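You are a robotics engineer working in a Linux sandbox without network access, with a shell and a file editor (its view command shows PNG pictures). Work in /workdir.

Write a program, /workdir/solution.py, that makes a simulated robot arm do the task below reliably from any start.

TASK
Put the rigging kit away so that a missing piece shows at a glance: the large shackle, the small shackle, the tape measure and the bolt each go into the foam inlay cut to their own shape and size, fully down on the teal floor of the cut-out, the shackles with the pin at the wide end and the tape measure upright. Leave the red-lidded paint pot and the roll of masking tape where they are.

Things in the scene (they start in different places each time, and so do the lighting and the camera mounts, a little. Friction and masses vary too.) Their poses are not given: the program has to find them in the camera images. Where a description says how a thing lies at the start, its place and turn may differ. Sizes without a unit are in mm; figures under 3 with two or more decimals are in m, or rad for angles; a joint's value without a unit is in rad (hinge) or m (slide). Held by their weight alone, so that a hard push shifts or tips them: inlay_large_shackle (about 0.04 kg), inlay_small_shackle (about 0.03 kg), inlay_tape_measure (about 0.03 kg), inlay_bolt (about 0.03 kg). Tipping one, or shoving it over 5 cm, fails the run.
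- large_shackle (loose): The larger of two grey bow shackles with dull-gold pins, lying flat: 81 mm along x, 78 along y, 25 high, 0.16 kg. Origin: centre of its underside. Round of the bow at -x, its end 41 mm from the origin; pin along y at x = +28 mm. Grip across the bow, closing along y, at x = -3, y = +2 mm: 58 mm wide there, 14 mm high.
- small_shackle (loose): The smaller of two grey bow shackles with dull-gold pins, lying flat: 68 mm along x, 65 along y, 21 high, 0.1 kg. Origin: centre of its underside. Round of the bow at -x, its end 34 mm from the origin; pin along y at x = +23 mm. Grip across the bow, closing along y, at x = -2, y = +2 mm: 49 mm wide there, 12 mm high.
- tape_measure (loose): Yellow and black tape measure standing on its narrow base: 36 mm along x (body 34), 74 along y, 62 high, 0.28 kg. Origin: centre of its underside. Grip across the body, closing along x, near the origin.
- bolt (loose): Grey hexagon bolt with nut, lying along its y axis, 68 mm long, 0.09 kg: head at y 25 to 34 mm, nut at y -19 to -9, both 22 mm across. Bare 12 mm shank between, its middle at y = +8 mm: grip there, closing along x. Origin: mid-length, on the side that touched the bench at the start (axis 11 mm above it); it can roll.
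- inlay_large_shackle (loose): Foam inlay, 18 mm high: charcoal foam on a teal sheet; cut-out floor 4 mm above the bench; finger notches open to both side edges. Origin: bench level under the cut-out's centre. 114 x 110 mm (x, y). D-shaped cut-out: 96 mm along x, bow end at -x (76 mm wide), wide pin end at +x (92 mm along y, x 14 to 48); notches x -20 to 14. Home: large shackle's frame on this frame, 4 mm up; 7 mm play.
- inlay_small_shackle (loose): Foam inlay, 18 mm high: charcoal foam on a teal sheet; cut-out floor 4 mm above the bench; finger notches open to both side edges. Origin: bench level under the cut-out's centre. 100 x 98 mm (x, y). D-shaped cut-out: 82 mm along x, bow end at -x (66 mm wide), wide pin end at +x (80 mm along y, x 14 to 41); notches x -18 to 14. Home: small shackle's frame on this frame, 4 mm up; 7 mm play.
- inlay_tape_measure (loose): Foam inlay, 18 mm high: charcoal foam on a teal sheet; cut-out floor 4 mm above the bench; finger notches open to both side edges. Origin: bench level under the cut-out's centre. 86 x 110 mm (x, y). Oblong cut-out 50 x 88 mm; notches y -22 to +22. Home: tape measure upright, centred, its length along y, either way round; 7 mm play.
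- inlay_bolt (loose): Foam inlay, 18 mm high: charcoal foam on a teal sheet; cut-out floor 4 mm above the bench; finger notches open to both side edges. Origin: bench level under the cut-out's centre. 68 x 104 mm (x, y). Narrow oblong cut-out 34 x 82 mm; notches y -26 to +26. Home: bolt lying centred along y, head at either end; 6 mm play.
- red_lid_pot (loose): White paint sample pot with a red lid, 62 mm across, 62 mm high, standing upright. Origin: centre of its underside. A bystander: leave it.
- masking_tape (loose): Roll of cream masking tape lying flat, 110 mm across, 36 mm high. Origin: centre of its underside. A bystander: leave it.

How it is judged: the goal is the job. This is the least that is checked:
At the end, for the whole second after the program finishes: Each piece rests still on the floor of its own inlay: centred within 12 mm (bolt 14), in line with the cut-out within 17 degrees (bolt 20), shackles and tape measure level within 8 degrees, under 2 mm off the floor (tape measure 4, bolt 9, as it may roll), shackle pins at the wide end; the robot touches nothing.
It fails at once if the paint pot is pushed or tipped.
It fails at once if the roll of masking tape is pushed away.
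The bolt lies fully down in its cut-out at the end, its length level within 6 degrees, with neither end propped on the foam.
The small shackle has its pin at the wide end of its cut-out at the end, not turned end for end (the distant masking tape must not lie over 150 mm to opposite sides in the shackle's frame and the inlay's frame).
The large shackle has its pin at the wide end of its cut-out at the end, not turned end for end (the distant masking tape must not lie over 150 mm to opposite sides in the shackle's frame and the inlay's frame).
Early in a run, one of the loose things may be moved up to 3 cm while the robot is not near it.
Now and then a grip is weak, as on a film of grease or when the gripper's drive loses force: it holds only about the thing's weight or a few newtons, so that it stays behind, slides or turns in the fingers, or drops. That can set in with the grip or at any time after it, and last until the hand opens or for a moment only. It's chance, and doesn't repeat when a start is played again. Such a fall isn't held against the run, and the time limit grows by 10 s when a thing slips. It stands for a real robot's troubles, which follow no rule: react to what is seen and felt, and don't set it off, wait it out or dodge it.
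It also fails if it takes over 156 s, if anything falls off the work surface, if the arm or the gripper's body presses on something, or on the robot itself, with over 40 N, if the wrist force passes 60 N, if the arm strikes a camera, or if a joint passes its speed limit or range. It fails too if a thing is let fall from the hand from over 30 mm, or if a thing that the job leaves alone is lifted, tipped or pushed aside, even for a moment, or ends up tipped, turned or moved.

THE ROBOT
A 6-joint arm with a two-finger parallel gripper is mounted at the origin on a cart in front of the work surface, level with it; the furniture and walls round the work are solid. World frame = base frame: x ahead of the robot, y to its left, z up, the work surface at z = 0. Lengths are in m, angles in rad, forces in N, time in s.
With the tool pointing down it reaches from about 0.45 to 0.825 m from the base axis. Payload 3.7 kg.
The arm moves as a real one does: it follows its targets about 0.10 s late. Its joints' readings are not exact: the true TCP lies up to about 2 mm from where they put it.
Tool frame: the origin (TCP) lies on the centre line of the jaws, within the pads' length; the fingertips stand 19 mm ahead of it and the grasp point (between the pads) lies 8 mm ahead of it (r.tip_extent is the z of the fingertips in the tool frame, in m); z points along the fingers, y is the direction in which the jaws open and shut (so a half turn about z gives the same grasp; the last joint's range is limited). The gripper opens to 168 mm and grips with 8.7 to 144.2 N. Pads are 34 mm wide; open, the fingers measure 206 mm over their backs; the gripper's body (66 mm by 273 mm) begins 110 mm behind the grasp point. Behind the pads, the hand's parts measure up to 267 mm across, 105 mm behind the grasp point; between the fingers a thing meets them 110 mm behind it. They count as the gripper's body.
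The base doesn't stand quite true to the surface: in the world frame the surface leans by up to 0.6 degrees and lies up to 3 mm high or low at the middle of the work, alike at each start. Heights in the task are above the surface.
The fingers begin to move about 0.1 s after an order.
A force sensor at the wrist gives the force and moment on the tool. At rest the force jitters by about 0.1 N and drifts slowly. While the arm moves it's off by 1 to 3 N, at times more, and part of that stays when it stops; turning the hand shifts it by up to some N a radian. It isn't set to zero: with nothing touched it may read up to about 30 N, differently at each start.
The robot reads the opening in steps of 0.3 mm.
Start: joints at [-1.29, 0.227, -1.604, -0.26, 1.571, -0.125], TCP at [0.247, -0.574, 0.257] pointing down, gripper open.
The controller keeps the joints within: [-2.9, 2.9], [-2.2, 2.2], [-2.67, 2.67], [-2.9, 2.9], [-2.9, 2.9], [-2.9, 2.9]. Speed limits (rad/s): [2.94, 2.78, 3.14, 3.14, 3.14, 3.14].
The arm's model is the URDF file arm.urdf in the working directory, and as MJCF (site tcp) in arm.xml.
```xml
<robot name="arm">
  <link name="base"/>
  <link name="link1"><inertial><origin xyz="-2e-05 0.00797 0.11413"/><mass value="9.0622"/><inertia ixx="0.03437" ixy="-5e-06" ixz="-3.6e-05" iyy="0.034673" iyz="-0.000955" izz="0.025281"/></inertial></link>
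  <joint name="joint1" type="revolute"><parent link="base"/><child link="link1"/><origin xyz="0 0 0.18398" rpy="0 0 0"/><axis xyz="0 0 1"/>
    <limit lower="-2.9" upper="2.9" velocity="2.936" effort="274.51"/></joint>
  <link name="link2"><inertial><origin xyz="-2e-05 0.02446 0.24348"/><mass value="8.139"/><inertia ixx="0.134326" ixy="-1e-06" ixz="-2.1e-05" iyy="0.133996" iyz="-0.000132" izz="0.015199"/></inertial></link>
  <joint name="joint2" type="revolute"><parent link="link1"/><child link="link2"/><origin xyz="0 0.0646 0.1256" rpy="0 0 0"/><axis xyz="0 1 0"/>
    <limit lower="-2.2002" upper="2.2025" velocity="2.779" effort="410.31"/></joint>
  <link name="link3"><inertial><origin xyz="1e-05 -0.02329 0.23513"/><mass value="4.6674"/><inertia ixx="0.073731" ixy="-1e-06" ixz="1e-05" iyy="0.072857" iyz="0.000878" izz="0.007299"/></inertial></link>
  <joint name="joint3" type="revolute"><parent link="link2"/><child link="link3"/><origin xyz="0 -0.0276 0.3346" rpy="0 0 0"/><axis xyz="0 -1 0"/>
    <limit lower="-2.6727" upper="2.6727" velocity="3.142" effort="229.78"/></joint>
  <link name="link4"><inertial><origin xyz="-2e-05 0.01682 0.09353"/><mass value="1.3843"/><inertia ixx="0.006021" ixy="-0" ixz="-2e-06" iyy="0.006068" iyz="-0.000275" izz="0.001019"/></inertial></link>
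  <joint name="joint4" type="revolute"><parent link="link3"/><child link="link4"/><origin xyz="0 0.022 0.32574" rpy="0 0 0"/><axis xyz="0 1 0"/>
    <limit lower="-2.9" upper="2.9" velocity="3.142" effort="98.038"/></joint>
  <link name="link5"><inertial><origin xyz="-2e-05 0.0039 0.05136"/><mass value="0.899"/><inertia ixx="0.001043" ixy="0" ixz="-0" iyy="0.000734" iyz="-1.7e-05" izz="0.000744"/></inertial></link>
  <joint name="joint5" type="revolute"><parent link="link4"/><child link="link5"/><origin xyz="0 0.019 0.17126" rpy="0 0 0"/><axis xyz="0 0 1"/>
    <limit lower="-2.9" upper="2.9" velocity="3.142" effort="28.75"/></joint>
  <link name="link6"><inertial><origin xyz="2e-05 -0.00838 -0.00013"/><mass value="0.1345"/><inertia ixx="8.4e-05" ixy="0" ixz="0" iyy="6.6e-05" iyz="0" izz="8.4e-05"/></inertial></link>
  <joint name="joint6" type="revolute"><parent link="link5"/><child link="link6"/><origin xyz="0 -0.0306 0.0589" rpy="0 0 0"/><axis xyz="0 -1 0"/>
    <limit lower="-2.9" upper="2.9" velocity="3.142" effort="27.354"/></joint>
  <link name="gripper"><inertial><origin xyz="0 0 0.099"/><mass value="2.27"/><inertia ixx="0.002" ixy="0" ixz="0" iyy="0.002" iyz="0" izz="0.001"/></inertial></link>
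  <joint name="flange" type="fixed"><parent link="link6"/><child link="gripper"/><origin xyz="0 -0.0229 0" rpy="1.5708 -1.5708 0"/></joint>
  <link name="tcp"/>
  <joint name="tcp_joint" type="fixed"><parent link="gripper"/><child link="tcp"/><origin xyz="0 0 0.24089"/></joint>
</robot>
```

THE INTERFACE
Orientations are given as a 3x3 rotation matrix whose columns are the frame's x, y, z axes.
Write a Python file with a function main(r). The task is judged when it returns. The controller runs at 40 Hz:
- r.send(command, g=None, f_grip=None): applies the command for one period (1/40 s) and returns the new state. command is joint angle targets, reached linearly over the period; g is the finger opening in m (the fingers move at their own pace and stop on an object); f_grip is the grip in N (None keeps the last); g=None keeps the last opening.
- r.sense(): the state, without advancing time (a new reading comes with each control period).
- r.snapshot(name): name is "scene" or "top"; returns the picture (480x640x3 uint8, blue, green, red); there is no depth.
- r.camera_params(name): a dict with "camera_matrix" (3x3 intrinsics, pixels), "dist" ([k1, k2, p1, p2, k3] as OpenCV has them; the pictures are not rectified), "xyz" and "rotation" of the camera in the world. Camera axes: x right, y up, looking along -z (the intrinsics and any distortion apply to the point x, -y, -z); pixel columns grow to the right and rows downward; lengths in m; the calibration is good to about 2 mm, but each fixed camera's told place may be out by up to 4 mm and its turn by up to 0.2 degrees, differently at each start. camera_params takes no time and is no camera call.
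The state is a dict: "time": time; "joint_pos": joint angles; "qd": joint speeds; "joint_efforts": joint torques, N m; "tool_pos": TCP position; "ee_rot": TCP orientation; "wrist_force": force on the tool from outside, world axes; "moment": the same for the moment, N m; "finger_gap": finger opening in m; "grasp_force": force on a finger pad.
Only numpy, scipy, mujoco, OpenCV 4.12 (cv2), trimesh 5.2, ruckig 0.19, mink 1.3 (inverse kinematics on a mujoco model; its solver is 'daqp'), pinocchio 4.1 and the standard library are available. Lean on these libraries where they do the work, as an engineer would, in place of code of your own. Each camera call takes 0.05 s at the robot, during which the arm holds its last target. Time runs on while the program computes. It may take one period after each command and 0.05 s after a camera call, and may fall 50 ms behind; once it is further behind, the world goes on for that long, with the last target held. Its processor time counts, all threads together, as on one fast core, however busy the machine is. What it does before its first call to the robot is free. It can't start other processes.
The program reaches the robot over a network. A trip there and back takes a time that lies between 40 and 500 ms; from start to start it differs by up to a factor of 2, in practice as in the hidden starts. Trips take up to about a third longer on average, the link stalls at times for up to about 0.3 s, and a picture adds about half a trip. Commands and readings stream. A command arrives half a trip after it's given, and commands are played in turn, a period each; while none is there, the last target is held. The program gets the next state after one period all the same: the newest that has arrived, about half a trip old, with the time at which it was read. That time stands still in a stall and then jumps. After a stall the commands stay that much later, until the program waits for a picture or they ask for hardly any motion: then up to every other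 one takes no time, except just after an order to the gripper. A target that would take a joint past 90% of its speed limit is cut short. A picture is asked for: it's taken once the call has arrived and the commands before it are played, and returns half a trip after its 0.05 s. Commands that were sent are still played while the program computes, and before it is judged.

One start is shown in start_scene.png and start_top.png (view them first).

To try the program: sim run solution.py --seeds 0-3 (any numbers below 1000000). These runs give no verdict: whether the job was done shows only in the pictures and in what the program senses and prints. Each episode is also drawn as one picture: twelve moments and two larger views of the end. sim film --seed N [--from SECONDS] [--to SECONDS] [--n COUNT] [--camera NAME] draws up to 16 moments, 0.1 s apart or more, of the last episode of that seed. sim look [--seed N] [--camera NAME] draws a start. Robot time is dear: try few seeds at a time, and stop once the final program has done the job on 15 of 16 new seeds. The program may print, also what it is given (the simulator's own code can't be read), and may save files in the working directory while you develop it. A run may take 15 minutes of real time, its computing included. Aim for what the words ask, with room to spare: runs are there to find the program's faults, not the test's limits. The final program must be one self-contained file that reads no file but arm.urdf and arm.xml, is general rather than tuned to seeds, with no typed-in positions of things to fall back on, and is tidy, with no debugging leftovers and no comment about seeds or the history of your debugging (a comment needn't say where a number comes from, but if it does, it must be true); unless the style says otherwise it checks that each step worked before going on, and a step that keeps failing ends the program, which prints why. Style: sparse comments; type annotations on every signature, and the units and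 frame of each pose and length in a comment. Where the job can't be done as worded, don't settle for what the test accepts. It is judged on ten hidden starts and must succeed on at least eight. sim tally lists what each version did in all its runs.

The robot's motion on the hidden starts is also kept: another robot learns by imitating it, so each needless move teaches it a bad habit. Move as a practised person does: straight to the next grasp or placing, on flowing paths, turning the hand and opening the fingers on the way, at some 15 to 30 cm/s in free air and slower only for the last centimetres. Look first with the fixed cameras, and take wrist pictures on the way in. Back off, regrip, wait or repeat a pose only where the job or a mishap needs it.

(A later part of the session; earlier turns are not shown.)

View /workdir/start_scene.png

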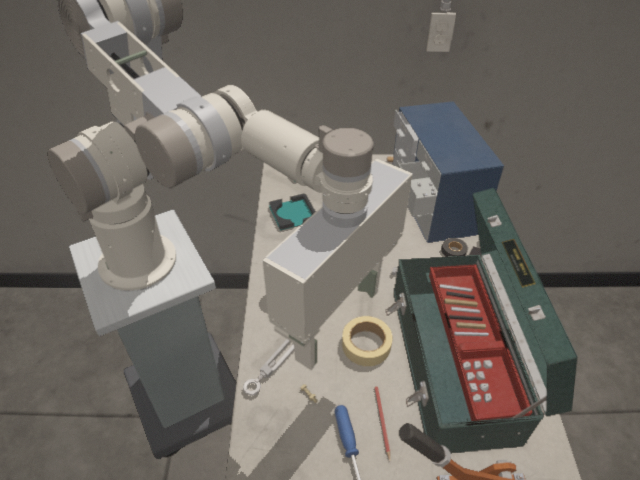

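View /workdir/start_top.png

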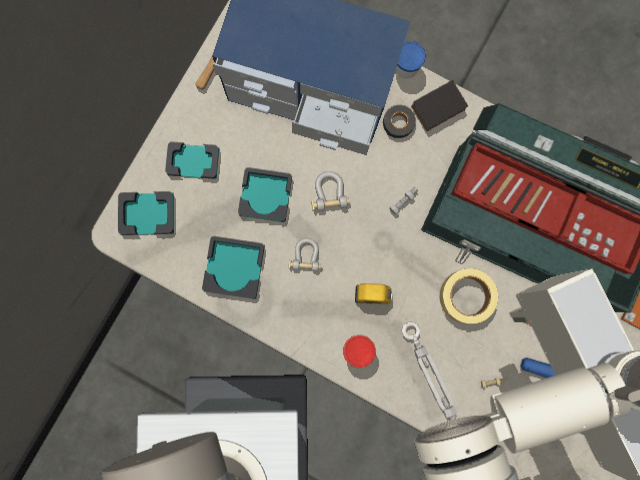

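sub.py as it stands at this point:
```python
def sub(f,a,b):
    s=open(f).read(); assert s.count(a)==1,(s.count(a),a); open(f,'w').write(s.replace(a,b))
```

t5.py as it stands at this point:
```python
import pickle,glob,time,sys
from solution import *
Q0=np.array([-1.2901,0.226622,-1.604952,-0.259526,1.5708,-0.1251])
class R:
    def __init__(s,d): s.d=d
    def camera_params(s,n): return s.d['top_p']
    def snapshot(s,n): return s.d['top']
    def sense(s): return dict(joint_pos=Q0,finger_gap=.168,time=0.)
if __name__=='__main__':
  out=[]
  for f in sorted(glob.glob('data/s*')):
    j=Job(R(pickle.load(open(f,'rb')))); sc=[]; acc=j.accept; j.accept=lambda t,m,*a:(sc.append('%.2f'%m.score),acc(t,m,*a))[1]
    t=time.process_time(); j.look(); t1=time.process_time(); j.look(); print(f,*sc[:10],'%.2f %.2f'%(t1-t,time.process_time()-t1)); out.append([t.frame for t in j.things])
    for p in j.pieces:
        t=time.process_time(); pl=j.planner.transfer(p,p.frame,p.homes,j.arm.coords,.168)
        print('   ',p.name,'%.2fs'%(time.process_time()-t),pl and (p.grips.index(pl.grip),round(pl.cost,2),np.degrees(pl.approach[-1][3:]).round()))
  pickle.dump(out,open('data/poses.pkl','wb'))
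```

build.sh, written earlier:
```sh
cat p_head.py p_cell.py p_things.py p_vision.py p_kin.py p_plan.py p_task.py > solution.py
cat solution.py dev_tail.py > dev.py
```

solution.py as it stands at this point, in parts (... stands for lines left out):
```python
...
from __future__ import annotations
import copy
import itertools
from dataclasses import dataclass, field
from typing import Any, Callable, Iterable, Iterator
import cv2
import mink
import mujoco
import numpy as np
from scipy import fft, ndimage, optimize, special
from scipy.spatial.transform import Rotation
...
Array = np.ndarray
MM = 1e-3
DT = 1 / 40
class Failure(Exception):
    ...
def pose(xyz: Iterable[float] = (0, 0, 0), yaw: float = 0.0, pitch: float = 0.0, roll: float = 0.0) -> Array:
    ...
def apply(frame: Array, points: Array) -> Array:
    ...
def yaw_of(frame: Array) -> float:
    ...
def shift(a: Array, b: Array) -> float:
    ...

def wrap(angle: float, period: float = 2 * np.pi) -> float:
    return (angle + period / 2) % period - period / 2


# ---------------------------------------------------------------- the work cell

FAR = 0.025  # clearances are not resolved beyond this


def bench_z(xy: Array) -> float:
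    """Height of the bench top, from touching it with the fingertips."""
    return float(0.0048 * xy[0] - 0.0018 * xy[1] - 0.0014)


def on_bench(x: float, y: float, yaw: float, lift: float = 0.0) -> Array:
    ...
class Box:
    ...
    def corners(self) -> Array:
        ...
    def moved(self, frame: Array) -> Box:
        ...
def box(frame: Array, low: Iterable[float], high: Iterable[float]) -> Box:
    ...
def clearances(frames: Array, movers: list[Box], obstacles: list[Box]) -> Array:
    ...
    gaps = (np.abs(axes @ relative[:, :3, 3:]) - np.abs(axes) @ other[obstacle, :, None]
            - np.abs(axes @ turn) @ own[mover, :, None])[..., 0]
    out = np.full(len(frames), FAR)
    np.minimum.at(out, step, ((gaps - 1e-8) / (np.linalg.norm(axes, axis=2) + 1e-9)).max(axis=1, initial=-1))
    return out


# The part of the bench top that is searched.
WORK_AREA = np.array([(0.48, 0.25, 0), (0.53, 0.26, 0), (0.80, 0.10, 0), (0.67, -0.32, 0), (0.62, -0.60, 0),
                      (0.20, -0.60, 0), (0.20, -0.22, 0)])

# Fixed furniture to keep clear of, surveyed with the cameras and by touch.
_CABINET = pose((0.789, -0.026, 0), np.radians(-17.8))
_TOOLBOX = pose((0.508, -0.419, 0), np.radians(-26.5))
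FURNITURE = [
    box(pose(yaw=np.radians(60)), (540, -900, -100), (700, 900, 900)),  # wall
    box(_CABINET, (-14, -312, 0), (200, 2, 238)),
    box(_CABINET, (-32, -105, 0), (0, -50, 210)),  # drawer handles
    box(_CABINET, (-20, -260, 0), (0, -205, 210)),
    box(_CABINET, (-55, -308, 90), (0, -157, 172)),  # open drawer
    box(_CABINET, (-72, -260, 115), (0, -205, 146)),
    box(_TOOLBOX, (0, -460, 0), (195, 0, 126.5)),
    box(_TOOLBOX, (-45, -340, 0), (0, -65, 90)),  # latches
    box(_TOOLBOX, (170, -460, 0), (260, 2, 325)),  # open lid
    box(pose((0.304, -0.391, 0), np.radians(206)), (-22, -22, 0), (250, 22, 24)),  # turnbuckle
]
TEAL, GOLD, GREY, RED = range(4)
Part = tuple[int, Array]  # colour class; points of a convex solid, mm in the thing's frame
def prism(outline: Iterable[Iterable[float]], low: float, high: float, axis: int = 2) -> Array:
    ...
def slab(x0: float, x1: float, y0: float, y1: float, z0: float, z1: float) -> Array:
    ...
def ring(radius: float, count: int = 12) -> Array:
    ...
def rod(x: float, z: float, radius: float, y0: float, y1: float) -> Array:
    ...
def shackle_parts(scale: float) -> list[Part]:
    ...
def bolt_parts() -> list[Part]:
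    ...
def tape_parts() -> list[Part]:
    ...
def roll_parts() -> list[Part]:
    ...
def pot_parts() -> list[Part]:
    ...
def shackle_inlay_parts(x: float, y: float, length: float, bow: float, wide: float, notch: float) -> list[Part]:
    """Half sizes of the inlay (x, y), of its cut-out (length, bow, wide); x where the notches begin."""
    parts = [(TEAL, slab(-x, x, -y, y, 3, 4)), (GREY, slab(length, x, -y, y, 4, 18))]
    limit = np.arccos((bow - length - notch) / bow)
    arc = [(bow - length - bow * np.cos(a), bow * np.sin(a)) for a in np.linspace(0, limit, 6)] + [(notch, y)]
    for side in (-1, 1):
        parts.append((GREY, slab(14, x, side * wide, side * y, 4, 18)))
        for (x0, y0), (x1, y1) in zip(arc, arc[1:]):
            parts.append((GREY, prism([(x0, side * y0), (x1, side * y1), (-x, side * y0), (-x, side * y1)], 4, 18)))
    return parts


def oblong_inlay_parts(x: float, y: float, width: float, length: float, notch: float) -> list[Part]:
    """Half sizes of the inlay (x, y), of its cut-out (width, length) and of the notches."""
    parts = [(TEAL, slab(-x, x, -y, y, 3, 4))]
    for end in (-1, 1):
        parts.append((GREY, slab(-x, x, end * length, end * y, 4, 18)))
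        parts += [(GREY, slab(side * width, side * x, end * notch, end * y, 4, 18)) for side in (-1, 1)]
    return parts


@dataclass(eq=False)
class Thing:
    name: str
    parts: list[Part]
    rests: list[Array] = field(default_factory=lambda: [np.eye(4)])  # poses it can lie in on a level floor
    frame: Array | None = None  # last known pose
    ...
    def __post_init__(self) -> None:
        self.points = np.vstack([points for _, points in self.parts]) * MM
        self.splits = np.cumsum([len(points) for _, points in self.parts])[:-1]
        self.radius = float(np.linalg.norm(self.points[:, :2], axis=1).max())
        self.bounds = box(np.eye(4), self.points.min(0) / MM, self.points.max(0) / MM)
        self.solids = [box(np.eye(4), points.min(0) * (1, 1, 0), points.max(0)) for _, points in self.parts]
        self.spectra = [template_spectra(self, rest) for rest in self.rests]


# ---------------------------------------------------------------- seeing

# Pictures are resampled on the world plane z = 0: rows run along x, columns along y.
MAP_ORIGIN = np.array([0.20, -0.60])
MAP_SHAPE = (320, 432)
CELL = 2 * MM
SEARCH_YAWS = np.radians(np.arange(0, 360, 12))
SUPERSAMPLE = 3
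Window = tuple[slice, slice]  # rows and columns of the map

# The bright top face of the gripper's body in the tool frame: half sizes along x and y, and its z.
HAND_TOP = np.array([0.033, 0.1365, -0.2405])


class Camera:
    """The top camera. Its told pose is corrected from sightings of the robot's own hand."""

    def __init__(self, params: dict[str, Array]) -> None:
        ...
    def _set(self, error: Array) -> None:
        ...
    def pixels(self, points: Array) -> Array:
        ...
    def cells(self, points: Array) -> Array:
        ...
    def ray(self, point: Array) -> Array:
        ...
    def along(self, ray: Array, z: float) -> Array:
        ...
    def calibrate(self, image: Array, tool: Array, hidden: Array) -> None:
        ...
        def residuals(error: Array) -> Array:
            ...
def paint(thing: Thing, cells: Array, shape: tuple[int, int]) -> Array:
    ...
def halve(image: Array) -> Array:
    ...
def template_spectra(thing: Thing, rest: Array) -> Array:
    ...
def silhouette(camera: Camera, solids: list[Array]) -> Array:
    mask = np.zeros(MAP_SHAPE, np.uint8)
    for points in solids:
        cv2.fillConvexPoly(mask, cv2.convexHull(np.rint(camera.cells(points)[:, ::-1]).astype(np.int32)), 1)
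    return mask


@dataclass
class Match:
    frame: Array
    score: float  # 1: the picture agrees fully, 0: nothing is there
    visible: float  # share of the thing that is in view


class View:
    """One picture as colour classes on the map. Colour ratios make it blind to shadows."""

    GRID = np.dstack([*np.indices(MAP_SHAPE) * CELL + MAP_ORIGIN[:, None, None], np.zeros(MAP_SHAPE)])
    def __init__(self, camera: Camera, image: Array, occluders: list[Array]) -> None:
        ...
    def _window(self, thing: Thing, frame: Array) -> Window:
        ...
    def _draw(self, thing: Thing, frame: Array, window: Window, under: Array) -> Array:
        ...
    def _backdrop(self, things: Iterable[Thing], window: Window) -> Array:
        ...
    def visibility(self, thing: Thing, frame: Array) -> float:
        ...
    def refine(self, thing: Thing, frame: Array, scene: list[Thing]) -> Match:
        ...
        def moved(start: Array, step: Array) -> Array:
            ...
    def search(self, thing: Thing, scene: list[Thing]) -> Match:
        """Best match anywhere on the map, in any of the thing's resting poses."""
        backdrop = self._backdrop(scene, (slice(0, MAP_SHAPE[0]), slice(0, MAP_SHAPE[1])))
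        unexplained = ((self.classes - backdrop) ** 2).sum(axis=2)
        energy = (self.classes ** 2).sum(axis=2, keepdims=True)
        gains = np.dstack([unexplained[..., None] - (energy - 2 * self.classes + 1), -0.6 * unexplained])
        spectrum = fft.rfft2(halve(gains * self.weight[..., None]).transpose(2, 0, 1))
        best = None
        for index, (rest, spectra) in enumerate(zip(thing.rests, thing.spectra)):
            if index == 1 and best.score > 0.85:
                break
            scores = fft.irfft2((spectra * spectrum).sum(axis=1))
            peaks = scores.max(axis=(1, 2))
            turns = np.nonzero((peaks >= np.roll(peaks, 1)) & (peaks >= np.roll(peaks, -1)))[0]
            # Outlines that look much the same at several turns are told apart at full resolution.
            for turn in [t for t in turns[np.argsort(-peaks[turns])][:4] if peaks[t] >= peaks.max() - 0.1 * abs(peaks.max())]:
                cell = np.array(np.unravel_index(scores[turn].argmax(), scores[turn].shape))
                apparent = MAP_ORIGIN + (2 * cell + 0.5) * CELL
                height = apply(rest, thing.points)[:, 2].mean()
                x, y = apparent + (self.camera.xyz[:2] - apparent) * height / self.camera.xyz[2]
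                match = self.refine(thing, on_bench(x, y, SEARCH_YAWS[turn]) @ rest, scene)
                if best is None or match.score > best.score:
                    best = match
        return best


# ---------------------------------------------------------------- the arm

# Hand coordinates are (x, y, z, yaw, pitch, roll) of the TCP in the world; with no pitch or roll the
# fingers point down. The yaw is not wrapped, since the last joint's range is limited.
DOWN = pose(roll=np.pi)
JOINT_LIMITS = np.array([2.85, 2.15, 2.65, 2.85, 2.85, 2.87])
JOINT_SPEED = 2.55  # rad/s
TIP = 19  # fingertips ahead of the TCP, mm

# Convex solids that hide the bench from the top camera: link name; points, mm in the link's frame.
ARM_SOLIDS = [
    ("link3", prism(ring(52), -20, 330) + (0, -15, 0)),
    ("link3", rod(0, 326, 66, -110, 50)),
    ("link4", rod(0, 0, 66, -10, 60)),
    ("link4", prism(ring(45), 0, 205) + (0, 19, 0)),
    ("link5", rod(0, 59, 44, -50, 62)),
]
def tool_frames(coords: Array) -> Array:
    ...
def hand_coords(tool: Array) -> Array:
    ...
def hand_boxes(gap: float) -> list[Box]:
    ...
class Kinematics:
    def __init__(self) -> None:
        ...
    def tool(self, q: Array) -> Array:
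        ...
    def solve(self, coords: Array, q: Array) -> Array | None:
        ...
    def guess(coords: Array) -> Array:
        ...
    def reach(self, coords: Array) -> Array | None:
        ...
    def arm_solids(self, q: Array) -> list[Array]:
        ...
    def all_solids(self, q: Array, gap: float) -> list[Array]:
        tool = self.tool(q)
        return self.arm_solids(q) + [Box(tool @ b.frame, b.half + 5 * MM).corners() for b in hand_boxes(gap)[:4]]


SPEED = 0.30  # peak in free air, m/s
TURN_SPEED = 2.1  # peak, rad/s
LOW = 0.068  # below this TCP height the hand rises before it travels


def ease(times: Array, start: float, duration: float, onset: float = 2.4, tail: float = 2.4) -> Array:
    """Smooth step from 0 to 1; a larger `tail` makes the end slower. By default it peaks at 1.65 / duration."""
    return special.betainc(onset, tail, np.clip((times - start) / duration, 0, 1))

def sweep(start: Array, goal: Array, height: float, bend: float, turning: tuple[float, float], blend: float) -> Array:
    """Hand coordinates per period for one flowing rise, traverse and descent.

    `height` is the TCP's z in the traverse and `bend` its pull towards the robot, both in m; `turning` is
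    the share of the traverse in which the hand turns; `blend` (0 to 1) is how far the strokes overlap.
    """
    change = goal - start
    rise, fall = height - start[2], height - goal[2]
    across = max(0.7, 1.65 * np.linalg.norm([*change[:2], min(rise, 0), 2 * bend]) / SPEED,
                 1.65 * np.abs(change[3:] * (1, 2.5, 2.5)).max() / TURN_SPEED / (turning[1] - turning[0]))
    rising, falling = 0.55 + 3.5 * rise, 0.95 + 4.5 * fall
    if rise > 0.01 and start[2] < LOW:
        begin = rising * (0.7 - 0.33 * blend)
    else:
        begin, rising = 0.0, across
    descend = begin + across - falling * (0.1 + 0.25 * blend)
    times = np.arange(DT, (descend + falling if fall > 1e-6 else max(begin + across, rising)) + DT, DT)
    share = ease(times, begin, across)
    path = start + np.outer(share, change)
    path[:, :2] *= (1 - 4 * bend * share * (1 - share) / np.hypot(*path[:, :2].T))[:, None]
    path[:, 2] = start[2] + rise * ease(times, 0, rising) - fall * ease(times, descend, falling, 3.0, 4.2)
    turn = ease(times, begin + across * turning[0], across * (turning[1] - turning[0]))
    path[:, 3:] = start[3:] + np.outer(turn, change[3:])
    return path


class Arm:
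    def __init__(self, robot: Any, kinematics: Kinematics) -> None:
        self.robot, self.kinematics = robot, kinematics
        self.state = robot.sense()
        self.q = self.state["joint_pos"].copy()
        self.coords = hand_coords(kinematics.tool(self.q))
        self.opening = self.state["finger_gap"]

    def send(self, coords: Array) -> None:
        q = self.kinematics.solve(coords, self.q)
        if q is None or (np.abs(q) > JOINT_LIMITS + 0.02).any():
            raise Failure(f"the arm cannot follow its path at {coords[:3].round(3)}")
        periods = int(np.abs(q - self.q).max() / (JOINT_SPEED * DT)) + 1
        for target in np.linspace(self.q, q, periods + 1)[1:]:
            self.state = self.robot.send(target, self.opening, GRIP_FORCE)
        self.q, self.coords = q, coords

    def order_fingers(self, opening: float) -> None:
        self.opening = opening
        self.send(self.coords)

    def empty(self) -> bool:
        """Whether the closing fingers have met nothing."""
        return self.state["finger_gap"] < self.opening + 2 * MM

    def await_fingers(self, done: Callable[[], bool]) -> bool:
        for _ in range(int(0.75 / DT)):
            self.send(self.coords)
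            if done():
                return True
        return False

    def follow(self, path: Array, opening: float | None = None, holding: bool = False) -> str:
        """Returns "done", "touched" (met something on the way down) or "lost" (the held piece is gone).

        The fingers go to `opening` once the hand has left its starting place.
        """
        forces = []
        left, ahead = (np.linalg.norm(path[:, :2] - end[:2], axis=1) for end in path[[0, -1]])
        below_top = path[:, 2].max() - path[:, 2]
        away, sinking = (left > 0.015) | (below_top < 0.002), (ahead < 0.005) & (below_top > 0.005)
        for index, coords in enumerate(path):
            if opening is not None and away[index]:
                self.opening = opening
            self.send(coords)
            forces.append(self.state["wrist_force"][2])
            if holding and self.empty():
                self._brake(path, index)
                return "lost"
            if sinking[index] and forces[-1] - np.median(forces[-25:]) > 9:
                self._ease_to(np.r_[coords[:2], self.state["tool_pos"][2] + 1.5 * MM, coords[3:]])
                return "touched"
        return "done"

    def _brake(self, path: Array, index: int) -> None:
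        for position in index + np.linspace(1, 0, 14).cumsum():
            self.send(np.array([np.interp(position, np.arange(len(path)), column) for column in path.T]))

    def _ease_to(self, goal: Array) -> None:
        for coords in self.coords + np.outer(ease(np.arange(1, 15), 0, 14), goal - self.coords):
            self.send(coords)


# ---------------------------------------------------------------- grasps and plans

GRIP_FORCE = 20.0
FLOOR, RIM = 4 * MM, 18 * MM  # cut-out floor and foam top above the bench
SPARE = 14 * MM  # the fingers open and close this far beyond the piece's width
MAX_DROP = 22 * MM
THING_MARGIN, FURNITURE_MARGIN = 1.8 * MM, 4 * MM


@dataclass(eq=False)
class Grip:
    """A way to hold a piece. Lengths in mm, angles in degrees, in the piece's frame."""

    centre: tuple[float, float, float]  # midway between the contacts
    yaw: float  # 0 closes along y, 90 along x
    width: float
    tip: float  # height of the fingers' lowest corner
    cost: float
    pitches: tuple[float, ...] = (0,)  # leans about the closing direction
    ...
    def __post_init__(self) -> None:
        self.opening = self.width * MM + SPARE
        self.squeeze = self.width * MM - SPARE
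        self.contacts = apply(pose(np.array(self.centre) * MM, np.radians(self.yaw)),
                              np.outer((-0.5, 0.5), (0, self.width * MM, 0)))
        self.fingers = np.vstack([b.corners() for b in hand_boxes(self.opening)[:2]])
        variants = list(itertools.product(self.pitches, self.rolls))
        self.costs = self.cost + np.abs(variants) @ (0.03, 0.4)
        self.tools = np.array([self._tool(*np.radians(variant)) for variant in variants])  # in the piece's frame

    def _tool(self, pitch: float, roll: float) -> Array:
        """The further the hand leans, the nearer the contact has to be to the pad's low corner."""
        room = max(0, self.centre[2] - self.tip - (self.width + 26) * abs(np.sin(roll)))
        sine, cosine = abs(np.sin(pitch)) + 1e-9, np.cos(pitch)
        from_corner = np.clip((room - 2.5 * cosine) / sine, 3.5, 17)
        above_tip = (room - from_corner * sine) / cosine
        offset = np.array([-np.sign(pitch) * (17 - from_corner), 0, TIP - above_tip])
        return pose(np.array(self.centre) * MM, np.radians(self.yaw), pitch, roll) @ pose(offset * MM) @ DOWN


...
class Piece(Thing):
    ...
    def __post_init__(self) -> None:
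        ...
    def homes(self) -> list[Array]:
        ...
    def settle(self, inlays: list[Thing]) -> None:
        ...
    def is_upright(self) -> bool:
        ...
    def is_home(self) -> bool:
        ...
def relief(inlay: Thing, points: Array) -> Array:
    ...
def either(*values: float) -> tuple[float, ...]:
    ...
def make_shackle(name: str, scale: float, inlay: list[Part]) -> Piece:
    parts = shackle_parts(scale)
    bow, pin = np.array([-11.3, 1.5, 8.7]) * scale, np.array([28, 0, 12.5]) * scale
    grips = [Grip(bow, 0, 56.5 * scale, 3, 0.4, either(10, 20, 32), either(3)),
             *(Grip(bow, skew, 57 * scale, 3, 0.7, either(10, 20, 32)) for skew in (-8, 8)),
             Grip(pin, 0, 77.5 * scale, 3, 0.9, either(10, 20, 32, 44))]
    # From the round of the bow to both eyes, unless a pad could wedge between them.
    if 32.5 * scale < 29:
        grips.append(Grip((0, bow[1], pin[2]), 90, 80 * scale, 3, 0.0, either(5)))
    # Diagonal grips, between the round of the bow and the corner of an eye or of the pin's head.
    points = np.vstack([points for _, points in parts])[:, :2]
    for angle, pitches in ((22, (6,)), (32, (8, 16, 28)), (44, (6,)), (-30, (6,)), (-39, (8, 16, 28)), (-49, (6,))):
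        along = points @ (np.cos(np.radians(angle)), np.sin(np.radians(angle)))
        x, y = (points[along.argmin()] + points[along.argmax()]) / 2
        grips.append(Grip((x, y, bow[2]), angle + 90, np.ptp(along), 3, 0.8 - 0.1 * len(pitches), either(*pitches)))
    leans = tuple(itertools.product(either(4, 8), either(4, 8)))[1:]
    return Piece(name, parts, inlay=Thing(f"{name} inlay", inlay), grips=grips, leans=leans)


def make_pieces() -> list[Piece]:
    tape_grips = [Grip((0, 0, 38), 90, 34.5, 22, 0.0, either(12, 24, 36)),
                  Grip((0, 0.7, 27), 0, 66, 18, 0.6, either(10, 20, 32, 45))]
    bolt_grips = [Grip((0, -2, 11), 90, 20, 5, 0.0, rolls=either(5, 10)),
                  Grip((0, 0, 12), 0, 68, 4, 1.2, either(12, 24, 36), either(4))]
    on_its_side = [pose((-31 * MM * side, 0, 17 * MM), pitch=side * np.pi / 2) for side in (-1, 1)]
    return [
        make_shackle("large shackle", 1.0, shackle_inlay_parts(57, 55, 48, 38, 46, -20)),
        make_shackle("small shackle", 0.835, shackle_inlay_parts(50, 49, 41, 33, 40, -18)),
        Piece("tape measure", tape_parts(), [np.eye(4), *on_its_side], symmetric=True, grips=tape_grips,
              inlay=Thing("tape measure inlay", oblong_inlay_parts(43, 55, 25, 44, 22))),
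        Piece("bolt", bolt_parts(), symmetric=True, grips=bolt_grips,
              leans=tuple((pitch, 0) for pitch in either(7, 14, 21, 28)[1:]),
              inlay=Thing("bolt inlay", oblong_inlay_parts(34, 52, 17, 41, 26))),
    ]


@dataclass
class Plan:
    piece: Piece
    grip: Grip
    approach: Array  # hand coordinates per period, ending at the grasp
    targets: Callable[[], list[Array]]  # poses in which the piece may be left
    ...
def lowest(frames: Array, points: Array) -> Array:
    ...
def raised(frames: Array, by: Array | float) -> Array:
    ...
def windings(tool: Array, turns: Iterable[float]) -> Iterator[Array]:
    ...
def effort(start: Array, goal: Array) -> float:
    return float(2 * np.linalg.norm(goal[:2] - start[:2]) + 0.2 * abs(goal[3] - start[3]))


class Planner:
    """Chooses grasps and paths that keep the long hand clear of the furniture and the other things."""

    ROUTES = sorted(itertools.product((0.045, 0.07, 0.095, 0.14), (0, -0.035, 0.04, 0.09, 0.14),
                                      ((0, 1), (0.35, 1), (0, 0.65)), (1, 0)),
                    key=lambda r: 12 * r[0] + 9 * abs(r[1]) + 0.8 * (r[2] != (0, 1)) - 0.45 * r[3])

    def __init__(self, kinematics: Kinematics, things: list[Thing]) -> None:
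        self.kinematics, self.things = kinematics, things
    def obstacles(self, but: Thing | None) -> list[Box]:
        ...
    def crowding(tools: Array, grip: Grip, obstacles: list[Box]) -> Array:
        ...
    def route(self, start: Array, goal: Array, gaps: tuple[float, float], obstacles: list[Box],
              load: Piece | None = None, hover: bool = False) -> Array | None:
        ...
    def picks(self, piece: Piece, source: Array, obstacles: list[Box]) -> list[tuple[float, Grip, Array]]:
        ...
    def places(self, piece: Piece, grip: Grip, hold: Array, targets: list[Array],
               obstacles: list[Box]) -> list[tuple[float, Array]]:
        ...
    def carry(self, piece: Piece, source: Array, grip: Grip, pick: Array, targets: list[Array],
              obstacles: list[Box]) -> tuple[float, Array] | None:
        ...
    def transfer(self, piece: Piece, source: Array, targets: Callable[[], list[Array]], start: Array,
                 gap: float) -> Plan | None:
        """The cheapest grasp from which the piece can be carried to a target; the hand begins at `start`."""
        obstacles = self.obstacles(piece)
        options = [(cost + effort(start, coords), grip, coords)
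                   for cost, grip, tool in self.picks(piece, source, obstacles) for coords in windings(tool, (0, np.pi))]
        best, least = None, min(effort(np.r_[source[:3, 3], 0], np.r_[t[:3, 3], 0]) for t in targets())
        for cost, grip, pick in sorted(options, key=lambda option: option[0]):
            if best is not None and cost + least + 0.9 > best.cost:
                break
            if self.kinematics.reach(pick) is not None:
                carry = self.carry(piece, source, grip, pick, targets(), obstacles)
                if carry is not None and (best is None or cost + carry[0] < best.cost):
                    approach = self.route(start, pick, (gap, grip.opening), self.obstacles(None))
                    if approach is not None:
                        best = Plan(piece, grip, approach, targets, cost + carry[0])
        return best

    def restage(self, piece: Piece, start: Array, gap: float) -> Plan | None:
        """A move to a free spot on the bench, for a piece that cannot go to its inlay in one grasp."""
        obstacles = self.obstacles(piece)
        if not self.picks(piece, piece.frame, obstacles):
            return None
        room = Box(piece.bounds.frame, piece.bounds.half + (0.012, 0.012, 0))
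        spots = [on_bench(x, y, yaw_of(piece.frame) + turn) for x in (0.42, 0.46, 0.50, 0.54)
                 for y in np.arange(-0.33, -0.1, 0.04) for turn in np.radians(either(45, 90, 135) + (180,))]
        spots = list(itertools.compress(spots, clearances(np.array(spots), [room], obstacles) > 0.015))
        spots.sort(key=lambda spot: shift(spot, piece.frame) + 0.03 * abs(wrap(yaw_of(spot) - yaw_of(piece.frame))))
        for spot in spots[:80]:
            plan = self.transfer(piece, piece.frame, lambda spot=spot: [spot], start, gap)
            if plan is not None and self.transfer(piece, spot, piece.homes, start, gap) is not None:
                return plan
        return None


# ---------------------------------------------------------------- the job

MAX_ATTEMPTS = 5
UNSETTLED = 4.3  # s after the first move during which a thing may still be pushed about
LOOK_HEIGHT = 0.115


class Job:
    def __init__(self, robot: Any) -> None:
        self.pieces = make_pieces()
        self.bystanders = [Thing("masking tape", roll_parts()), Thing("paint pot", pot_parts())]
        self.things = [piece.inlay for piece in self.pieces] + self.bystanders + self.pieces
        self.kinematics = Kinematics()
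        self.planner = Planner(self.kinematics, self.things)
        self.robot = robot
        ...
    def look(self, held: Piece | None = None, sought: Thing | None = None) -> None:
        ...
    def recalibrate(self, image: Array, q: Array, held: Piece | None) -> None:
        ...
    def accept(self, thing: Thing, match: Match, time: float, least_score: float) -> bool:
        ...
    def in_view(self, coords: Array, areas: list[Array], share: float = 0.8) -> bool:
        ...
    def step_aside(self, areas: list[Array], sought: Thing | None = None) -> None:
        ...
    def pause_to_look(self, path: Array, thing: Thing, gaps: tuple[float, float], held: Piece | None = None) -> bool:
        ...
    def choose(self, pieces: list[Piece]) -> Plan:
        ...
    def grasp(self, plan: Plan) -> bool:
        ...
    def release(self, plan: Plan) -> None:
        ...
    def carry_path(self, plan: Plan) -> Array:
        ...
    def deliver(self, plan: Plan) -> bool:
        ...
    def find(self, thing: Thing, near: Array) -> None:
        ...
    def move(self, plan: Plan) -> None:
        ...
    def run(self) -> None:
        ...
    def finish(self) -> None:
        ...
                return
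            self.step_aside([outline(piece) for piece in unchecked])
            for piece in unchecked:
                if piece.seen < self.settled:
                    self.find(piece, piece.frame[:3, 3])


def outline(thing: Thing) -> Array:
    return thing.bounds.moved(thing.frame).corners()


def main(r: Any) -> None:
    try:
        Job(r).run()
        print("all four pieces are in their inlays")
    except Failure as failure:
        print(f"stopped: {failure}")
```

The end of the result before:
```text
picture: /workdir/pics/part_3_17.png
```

```bash
cd /workdir && sim run dev.py --seeds 17 | grep -v drawn | cut -c1-200
```

```text
seed 17: ran (33.47 s, 1.49 s of it while the program computed)
  peaks (forces smoothed over 0.04 s; joint_speed as a share of its limit): {'wrist_N': 5.05, 'joint_speed': 0.74}
  printed:
    2.6 small shackle grip 6 at [ 0.435 -0.382] [-61.   0.  -0.]  gyaw 122
      look 6.5  [tape measure moved [14.6 15.8]]
          gap [71.8 71.8]/74.7 mintip 3.3 endtip 21.1 F 6 lean [ 0. -0.]
    9.2 bolt grip 0 at [ 0.378 -0.203] [79.  0. -0.]  gyaw 90
      look 11.3  [small shackle moved [2.5 1.1]]
          gap [18.5 18.5]/20.0 mintip 5.0 endtip 10.2 F 4 lean [ 0. -0.]
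    16.1 large shackle grip 6 at [ 0.544 -0.194] [118.   0.   0.]  gyaw 134
      look 19.1  [bolt moved [1.  0.5]]
          gap [85.3 85.3]/88.0 mintip 3.4 endtip 21.3 F 5 lean [-11.   0.]
    23.4 tape measure grip 0 at [ 0.527 -0.295] [-42. -12.   0.]  gyaw 90
      look 25.9  [large shackle moved [ 1.7 -1.8]]
          gap [34.5 34.5]/34.5 mintip 20.9 endtip 27.7 F 5 lean [-12.  -0.]
      look 31.6  [tape measure moved [0.5 2.8]]
    DONE 32.1
       large [ 3.  -3.3] -4.6   small [2.9 1.6] -2.4   tape  [0.5 3. ] -0.5   bolt [-0.8 -1.1] -0.6  id 0.33313
1 run
```

```bash
cd /workdir && cat > lean_tail.py <<'E'

def main(r):
    j = Job(r); j.look()
    j.step_aside([WORK_AREA[:2]*0+[[.6,-.3,0],[.61,-.31,0]]]); 
    for _ in range(120): j.arm.send(j.arm.coords)
    j.settled=0; j.look()
    for p in j.pieces[:2]:
      G=list(p.grips); p.leans=()
      for gi,pitch in [(2,20),(2,-20),(1,20),(1,-32),(0,32),(0,-20),(3,32),(3,-44),(-5,28),(-2,-28)]:
        g=copy.copy(G[gi]); g.pitches=(pitch,); g.rolls=(0,); g.__post_init__(); p.grips=[g]; p.attempts=0
        f=p.frame.copy()
        plan=j.planner.transfer(p,f,lambda:[f],j.arm.coords,j.arm.opening)
        if plan is None: print('none',gi,pitch); continue
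        if r.sense()['time']>140: return
        j.move(plan); print('   ',gi,pitch)
        if p.seen<0: j.find(p,p.frame[:3,3])
E
cat dev.py lean_tail.py > exp_lean.py; sim run exp_lean.py --seeds 19 | grep -v drawn | cut -c1-160
```

```text
seed 19: ran (66.55 s, 2.21 s of it while the program computed)
  peaks (forces smoothed over 0.04 s; joint_speed as a share of its limit): {'wrist_N': 7.73, 'joint_speed': 0.79}
  printed:
      look 1.5  [tape measure moved [-29.1   1.6]]
    5.2 large shackle grip 0 at [ 0.524 -0.202] [-36. -20.  -0.] RESTAGE gyaw 8
          gap [56. 56.]/57.0 mintip 3.4 endtip 4.2 F 4 lean [-20.  -0.]
        2 20
      look 11.7  [large shackle moved [0.3 1. ]]
    12.1 large shackle grip 0 at [ 0.524 -0.201] [-36.  20.   0.] RESTAGE gyaw 8
          gap [56. 56.]/57.0 mintip 3.3 endtip 4.5 F 5 lean [20. -0.]
        2 -20
      look 17.2  [large shackle moved [0.3 1.6]]
    17.6 large shackle grip 0 at [ 0.524 -0.199] [-50. -20.  -0.] RESTAGE gyaw -8
          gap [56.3 56.3]/57.0 mintip 3.3 endtip 4.3 F 5 lean [-20.  -0.]
        1 20
      look 22.7  [large shackle moved [0.5 0.5]]
    none 1 -32
    23.1 large shackle grip 0 at [ 0.525 -0.199] [-41. -32.  -0.] RESTAGE gyaw 0
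          gap [56. 56.]/56.5 mintip 3.4 endtip 4.3 F 3 lean [-32.  -0.]
        0 32
      look 28.9  [large shackle moved [0.5 0.4]]
    none 0 -20
    29.3 large shackle grip 0 at [ 0.525 -0.198] [-41. -32.  -0.] RESTAGE gyaw 0
          gap [77.6 77.6]/77.5 mintip 3.4 endtip 4.0 F 4 lean [-32.  -0.]
        3 32
      look 35.0  [large shackle moved [0.7 0.6]]
    none 3 -44
    none -5 28
    none -2 -28
    35.4 small shackle grip 0 at [ 0.479 -0.287] [ -2. -20.  -0.] RESTAGE gyaw 8
          gap [46.6 46.6]/47.6 mintip 3.4 endtip 4.2 F 3 lean [-20.  -0.]
        2 20
      look 40.9  [small shackle moved [0. 0.]]
    none 2 -20
    41.2 small shackle grip 0 at [ 0.479 -0.287] [-18. -20.  -0.] RESTAGE gyaw -8
          gap [46.4 46.4]/47.6 mintip 3.3 endtip 4.2 F 4 lean [-20.  -0.]
        1 20
      look 46.5  [small shackle moved [0.1 0. ]]
    none 1 -32
    46.9 small shackle grip 0 at [ 0.479 -0.287] [-10. -32.  -0.] RESTAGE gyaw 0
          gap [46.4 46.4]/47.2 mintip 3.3 endtip 4.1 F 3 lean [-32.  -0.]
        0 32
      look 52.6  [small shackle moved [ 0.2 -0.1]]
    none 0 -20
    53.2 small shackle grip 0 at [ 0.479 -0.287] [-10. -32.  -0.] RESTAGE gyaw 0
          gap [64.6 64.6]/64.7 mintip 3.4 endtip 4.0 F 4 lean [-32.  -0.]
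        3 32
      look 59.0  [small shackle moved [0.1 0. ]]
    none 3 -44
    59.3 small shackle grip 0 at [ 0.479 -0.287] [-68.  28.  -0.] RESTAGE gyaw 122
          gap [70.9 70.9]/74.7 mintip 3.2 endtip 4.4 F 3 lean [28. -0.]
        -5 28
      look 64.8  [small shackle moved [0.9 0.6]]
    none -2 -28
1 run
```

```bash
cd /workdir && python - <<'E'
from sub import sub
sub('p_cell.py',"# clearances are not resolved beyond this","# m; clearances are not resolved beyond this")
sub('p_cell.py','"""Height of the bench top, from touching it with the fingertips."""','"""World z of the bench top at a world x and y, in m; measured by touching it with the fingertips."""')
sub('p_cell.py',"# The part of the bench top that is searched.","# The part of the bench top that is searched: world corners, m.")
sub('p_cell.py',"# Fixed furniture to keep clear of, surveyed with the cameras and by touch.","# Fixed furniture to keep clear of, surveyed with the cameras and by touch: world poses in m, corners in mm.")
sub('p_things.py','"""Half sizes of the inlay (x, y), of its cut-out (length, bow, wide); x where the notches begin."""','"""In mm: half sizes of the inlay (x, y) and its cut-out (length, bow, wide); x where the notches begin."""')
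sub('p_things.py','"""Half sizes of the inlay (x, y), of its cut-out (width, length) and of the notches."""','"""In mm: half sizes of the inlay (x, y), of its cut-out (width, length) and of the notches."""')
sub('p_things.py',"# last known pose","# last known pose in the world")
sub('p_things.py',"""        self.points = np.vstack([points for _, points in self.parts]) * MM
""","""        self.points = np.vstack([points for _, points in self.parts]) * MM  # m, in its own frame like the boxes
""")
sub('p_vision.py',"MAP_ORIGIN = np.array([0.20, -0.60])","MAP_ORIGIN = np.array([0.20, -0.60])  # world x and y, m")
sub('p_vision.py',"half sizes along x and y, and its z.","half sizes along x and y, and its z, in m.")
sub('p_vision.py',"""            for turn in [t for t in turns[np.argsort(-peaks[turns])][:4] if peaks[t] >= peaks.max() - 0.1 * abs(peaks.max())]:
""","""            turns = turns[peaks[turns] >= peaks.max() - 0.1 * abs(peaks.max())]
            for turn in turns[np.argsort(-peaks[turns])][:4]:
""")
sub('p_vision.py',"""class Match:
    frame: Array
""","""class Match:
    frame: Array  # pose in the world
""")
sub('p_kin.py',"2.85, 2.85, 2.87])","2.85, 2.85, 2.87])  # rad")
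sub('p_kin.py',"LOW = 0.068  # below this TCP height the hand","LOW = 0.068  # m; below this world z of the TCP the hand")
sub('p_kin.py',"        self.opening = self.state[\"finger_gap\"]\n","        self.opening = self.state[\"finger_gap\"]  # as ordered, m\n")
sub('p_plan.py',"GRIP_FORCE = 20.0","GRIP_FORCE = 20.0  # N")
sub('p_plan.py',"foam top above the bench\n","foam top above the bench, m\n")
sub('p_plan.py',"SPARE = 14 * MM  # the fingers","SPARE = 14 * MM  # m; the fingers")
sub('p_plan.py',"MAX_DROP = 22 * MM","MAX_DROP = 22 * MM  # m; the most a piece may fall where the fingers do not fit into the cut-out")
sub('p_plan.py',"FURNITURE_MARGIN = 1.8 * MM, 4 * MM","FURNITURE_MARGIN = 1.8 * MM, 4 * MM  # least clearances at a grasp, m; wider on the way")
sub('p_plan.py',"# poses in which the piece may be left","# world poses in which the piece may be left")
sub('p_plan.py',"""    ROUTES = sorted(""","""    # Lift (m), bend (m), turning and blend of a sweep, the most direct first.
    ROUTES = sorted(""")
sub('p_plan.py',"""        options = [(cost + effort(start, coords), grip, coords)
                   for cost, grip, tool in self.picks(piece, source, obstacles) for coords in windings(tool, (0, np.pi))]
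""","""        options = [(cost + effort(start, coords), grip, coords)
                   for cost, grip, tool in self.picks(piece, source, obstacles)
                   for coords in windings(tool, (0, np.pi))]
""")
sub('p_plan.py',"""    bow, pin = np.array([-11.3, 1.5, 8.7]) * scale, np.array([28, 0, 12.5]) * scale
""","""    bow, pin = np.array([-11.3, 1.5, 8.7]) * scale, np.array([28, 0, 12.5]) * scale  # centres, mm in its frame
""")
sub('p_plan.py',"""    centre: tuple[float, float, float]  # midway""","""    centre: Iterable[float]  # midway""")
sub('p_plan.py',"""        self.opening = self.width * MM + SPARE
""","""        self.centre = np.array(self.centre)
        self.opening = self.width * MM + SPARE  # m, as are the squeeze, the contacts and the tools
""")
sub('p_plan.py',"apply(pose(np.array(self.centre) * MM,","apply(pose(self.centre * MM,")
sub('p_plan.py',"return pose(np.array(self.centre) * MM,","return pose(self.centre * MM,")
sub('p_plan.py',"hand_boxes(self.opening)[:2]])\n","hand_boxes(self.opening)[:2]])  # m, in the tool frame\n")
sub('p_plan.py',"""        spots = [on_bench(x, y, yaw_of(piece.frame) + turn)""","""        # Candidate world poses on the open part of the bench.
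        spots = [on_bench(x, y, yaw_of(piece.frame) + turn)""")
sub('p_task.py',"LOOK_HEIGHT = 0.115","LOOK_HEIGHT = 0.115  # world z of the TCP while the hand stands aside, m")
sub('p_task.py',"""def outline(thing: Thing) -> Array:
    return thing.bounds.moved(thing.frame).corners()


""","")
sub('p_task.py',"""class Job:
""","""def outline(thing: Thing) -> Array:
    \"\"\"World corners of the thing's bounding box.\"\"\"
    return thing.bounds.moved(thing.frame).corners()


class Job:
""")
E
sh build.sh; awk 'length>120{print FILENAME": "FNR": "length}' solution.py; python -m pyflakes solution.py; wc -l solution.py; grep -n -B3 '^# -----' solution.py | cut -c1-60; tail -c 200 solution.py
python - <<'E'
import ast
for n in ast.walk(ast.parse(open('/workdir/solution.py').read())):
    if isinstance(n,ast.FunctionDef):
        a=n.args
        if n.returns is None or any(x.annotation is None and x.arg!='self' for x in a.args+a.kwonlyargs+([a.vararg] if a.vararg else [])): print('unannotated',n.name)
E
OMP_NUM_THREADS=1 python t5.py | grep data | cut -c1-100
```

```text
1199 solution.py
52-    return (angle + period / 2) % period - period / 2
53-
54-
55:# -------------------------------------------------------
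--
126-]
127-
128-
129:# ------------------------------------------------------
--
218-        self.spectra = [template_spectra(self, rest) for
219-
220-
221:# ------------------------------------------------------
--
440-        return best
441-
442-
443:# ------------------------------------------------------
--
623-            self.send(coords)
624-
625-
626:# ------------------------------------------------------
--
944-        return None
945-
946-
947:# ------------------------------------------------------
 piece.frame[:3, 3])


def main(r: Any) -> None:
    try:
        Job(r).run()
        print("all four pieces are in their inlays")
    except Failure as failure:
        print(f"stopped: {failure}")
data/s0_975.pkl 0.94 0.94 0.91 0.92 0.99 0.89 0.95 0.93 0.93 0.92 0.34 0.06
data/s1_972.pkl 0.92 0.94 0.93 0.94 0.99 0.90 0.92 0.93 0.93 0.94 0.39 0.06
data/s_0.30753.pkl 0.93 0.88 0.94 0.94 0.99 0.89 0.93 0.90 0.94 0.94 0.33 0.08
data/s_0.31014.pkl 0.95 0.93 0.93 0.89 0.98 0.90 0.92 0.91 0.92 0.95 0.37 0.07
data/s_0.31118.pkl 0.93 0.90 0.89 0.93 0.99 0.90 0.93 0.93 0.93 0.94 0.33 0.07
data/s_0.31331.pkl 0.94 0.93 0.91 0.92 0.99 0.90 0.95 0.90 0.92 0.95 0.37 0.06
data/s_0.31682.pkl 0.95 0.92 0.94 0.92 0.99 0.89 0.90 0.88 0.94 0.93 0.35 0.07
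data/s_0.31985.pkl 0.96 0.94 0.95 0.93 0.98 0.88 0.92 0.91 0.92 0.94 0.37 0.08
data/s_0.32013.pkl 0.93 0.94 0.93 0.91 0.98 0.92 0.93 0.92 0.94 0.95 0.38 0.07
data/s_0.32363.pkl 0.94 0.95 0.92 0.94 0.99 0.82 0.93 0.91 0.94 0.89 0.39 0.07
data/s_0.33506.pkl 0.96 0.94 0.95 0.94 0.99 0.86 0.90 0.88 0.92 0.92 0.35 0.06
data/s_0.33563.pkl 0.93 0.96 0.94 0.93 0.99 0.90 0.92 0.90 0.93 0.91 0.35 0.06
data/s_0.33751.pkl 0.94 0.95 0.93 0.89 0.98 0.90 0.89 0.93 0.93 0.92 0.36 0.06
data/s_0.33756.pkl 0.95 0.90 0.91 0.93 0.98 0.90 0.93 0.90 0.91 0.93 0.35 0.07
```

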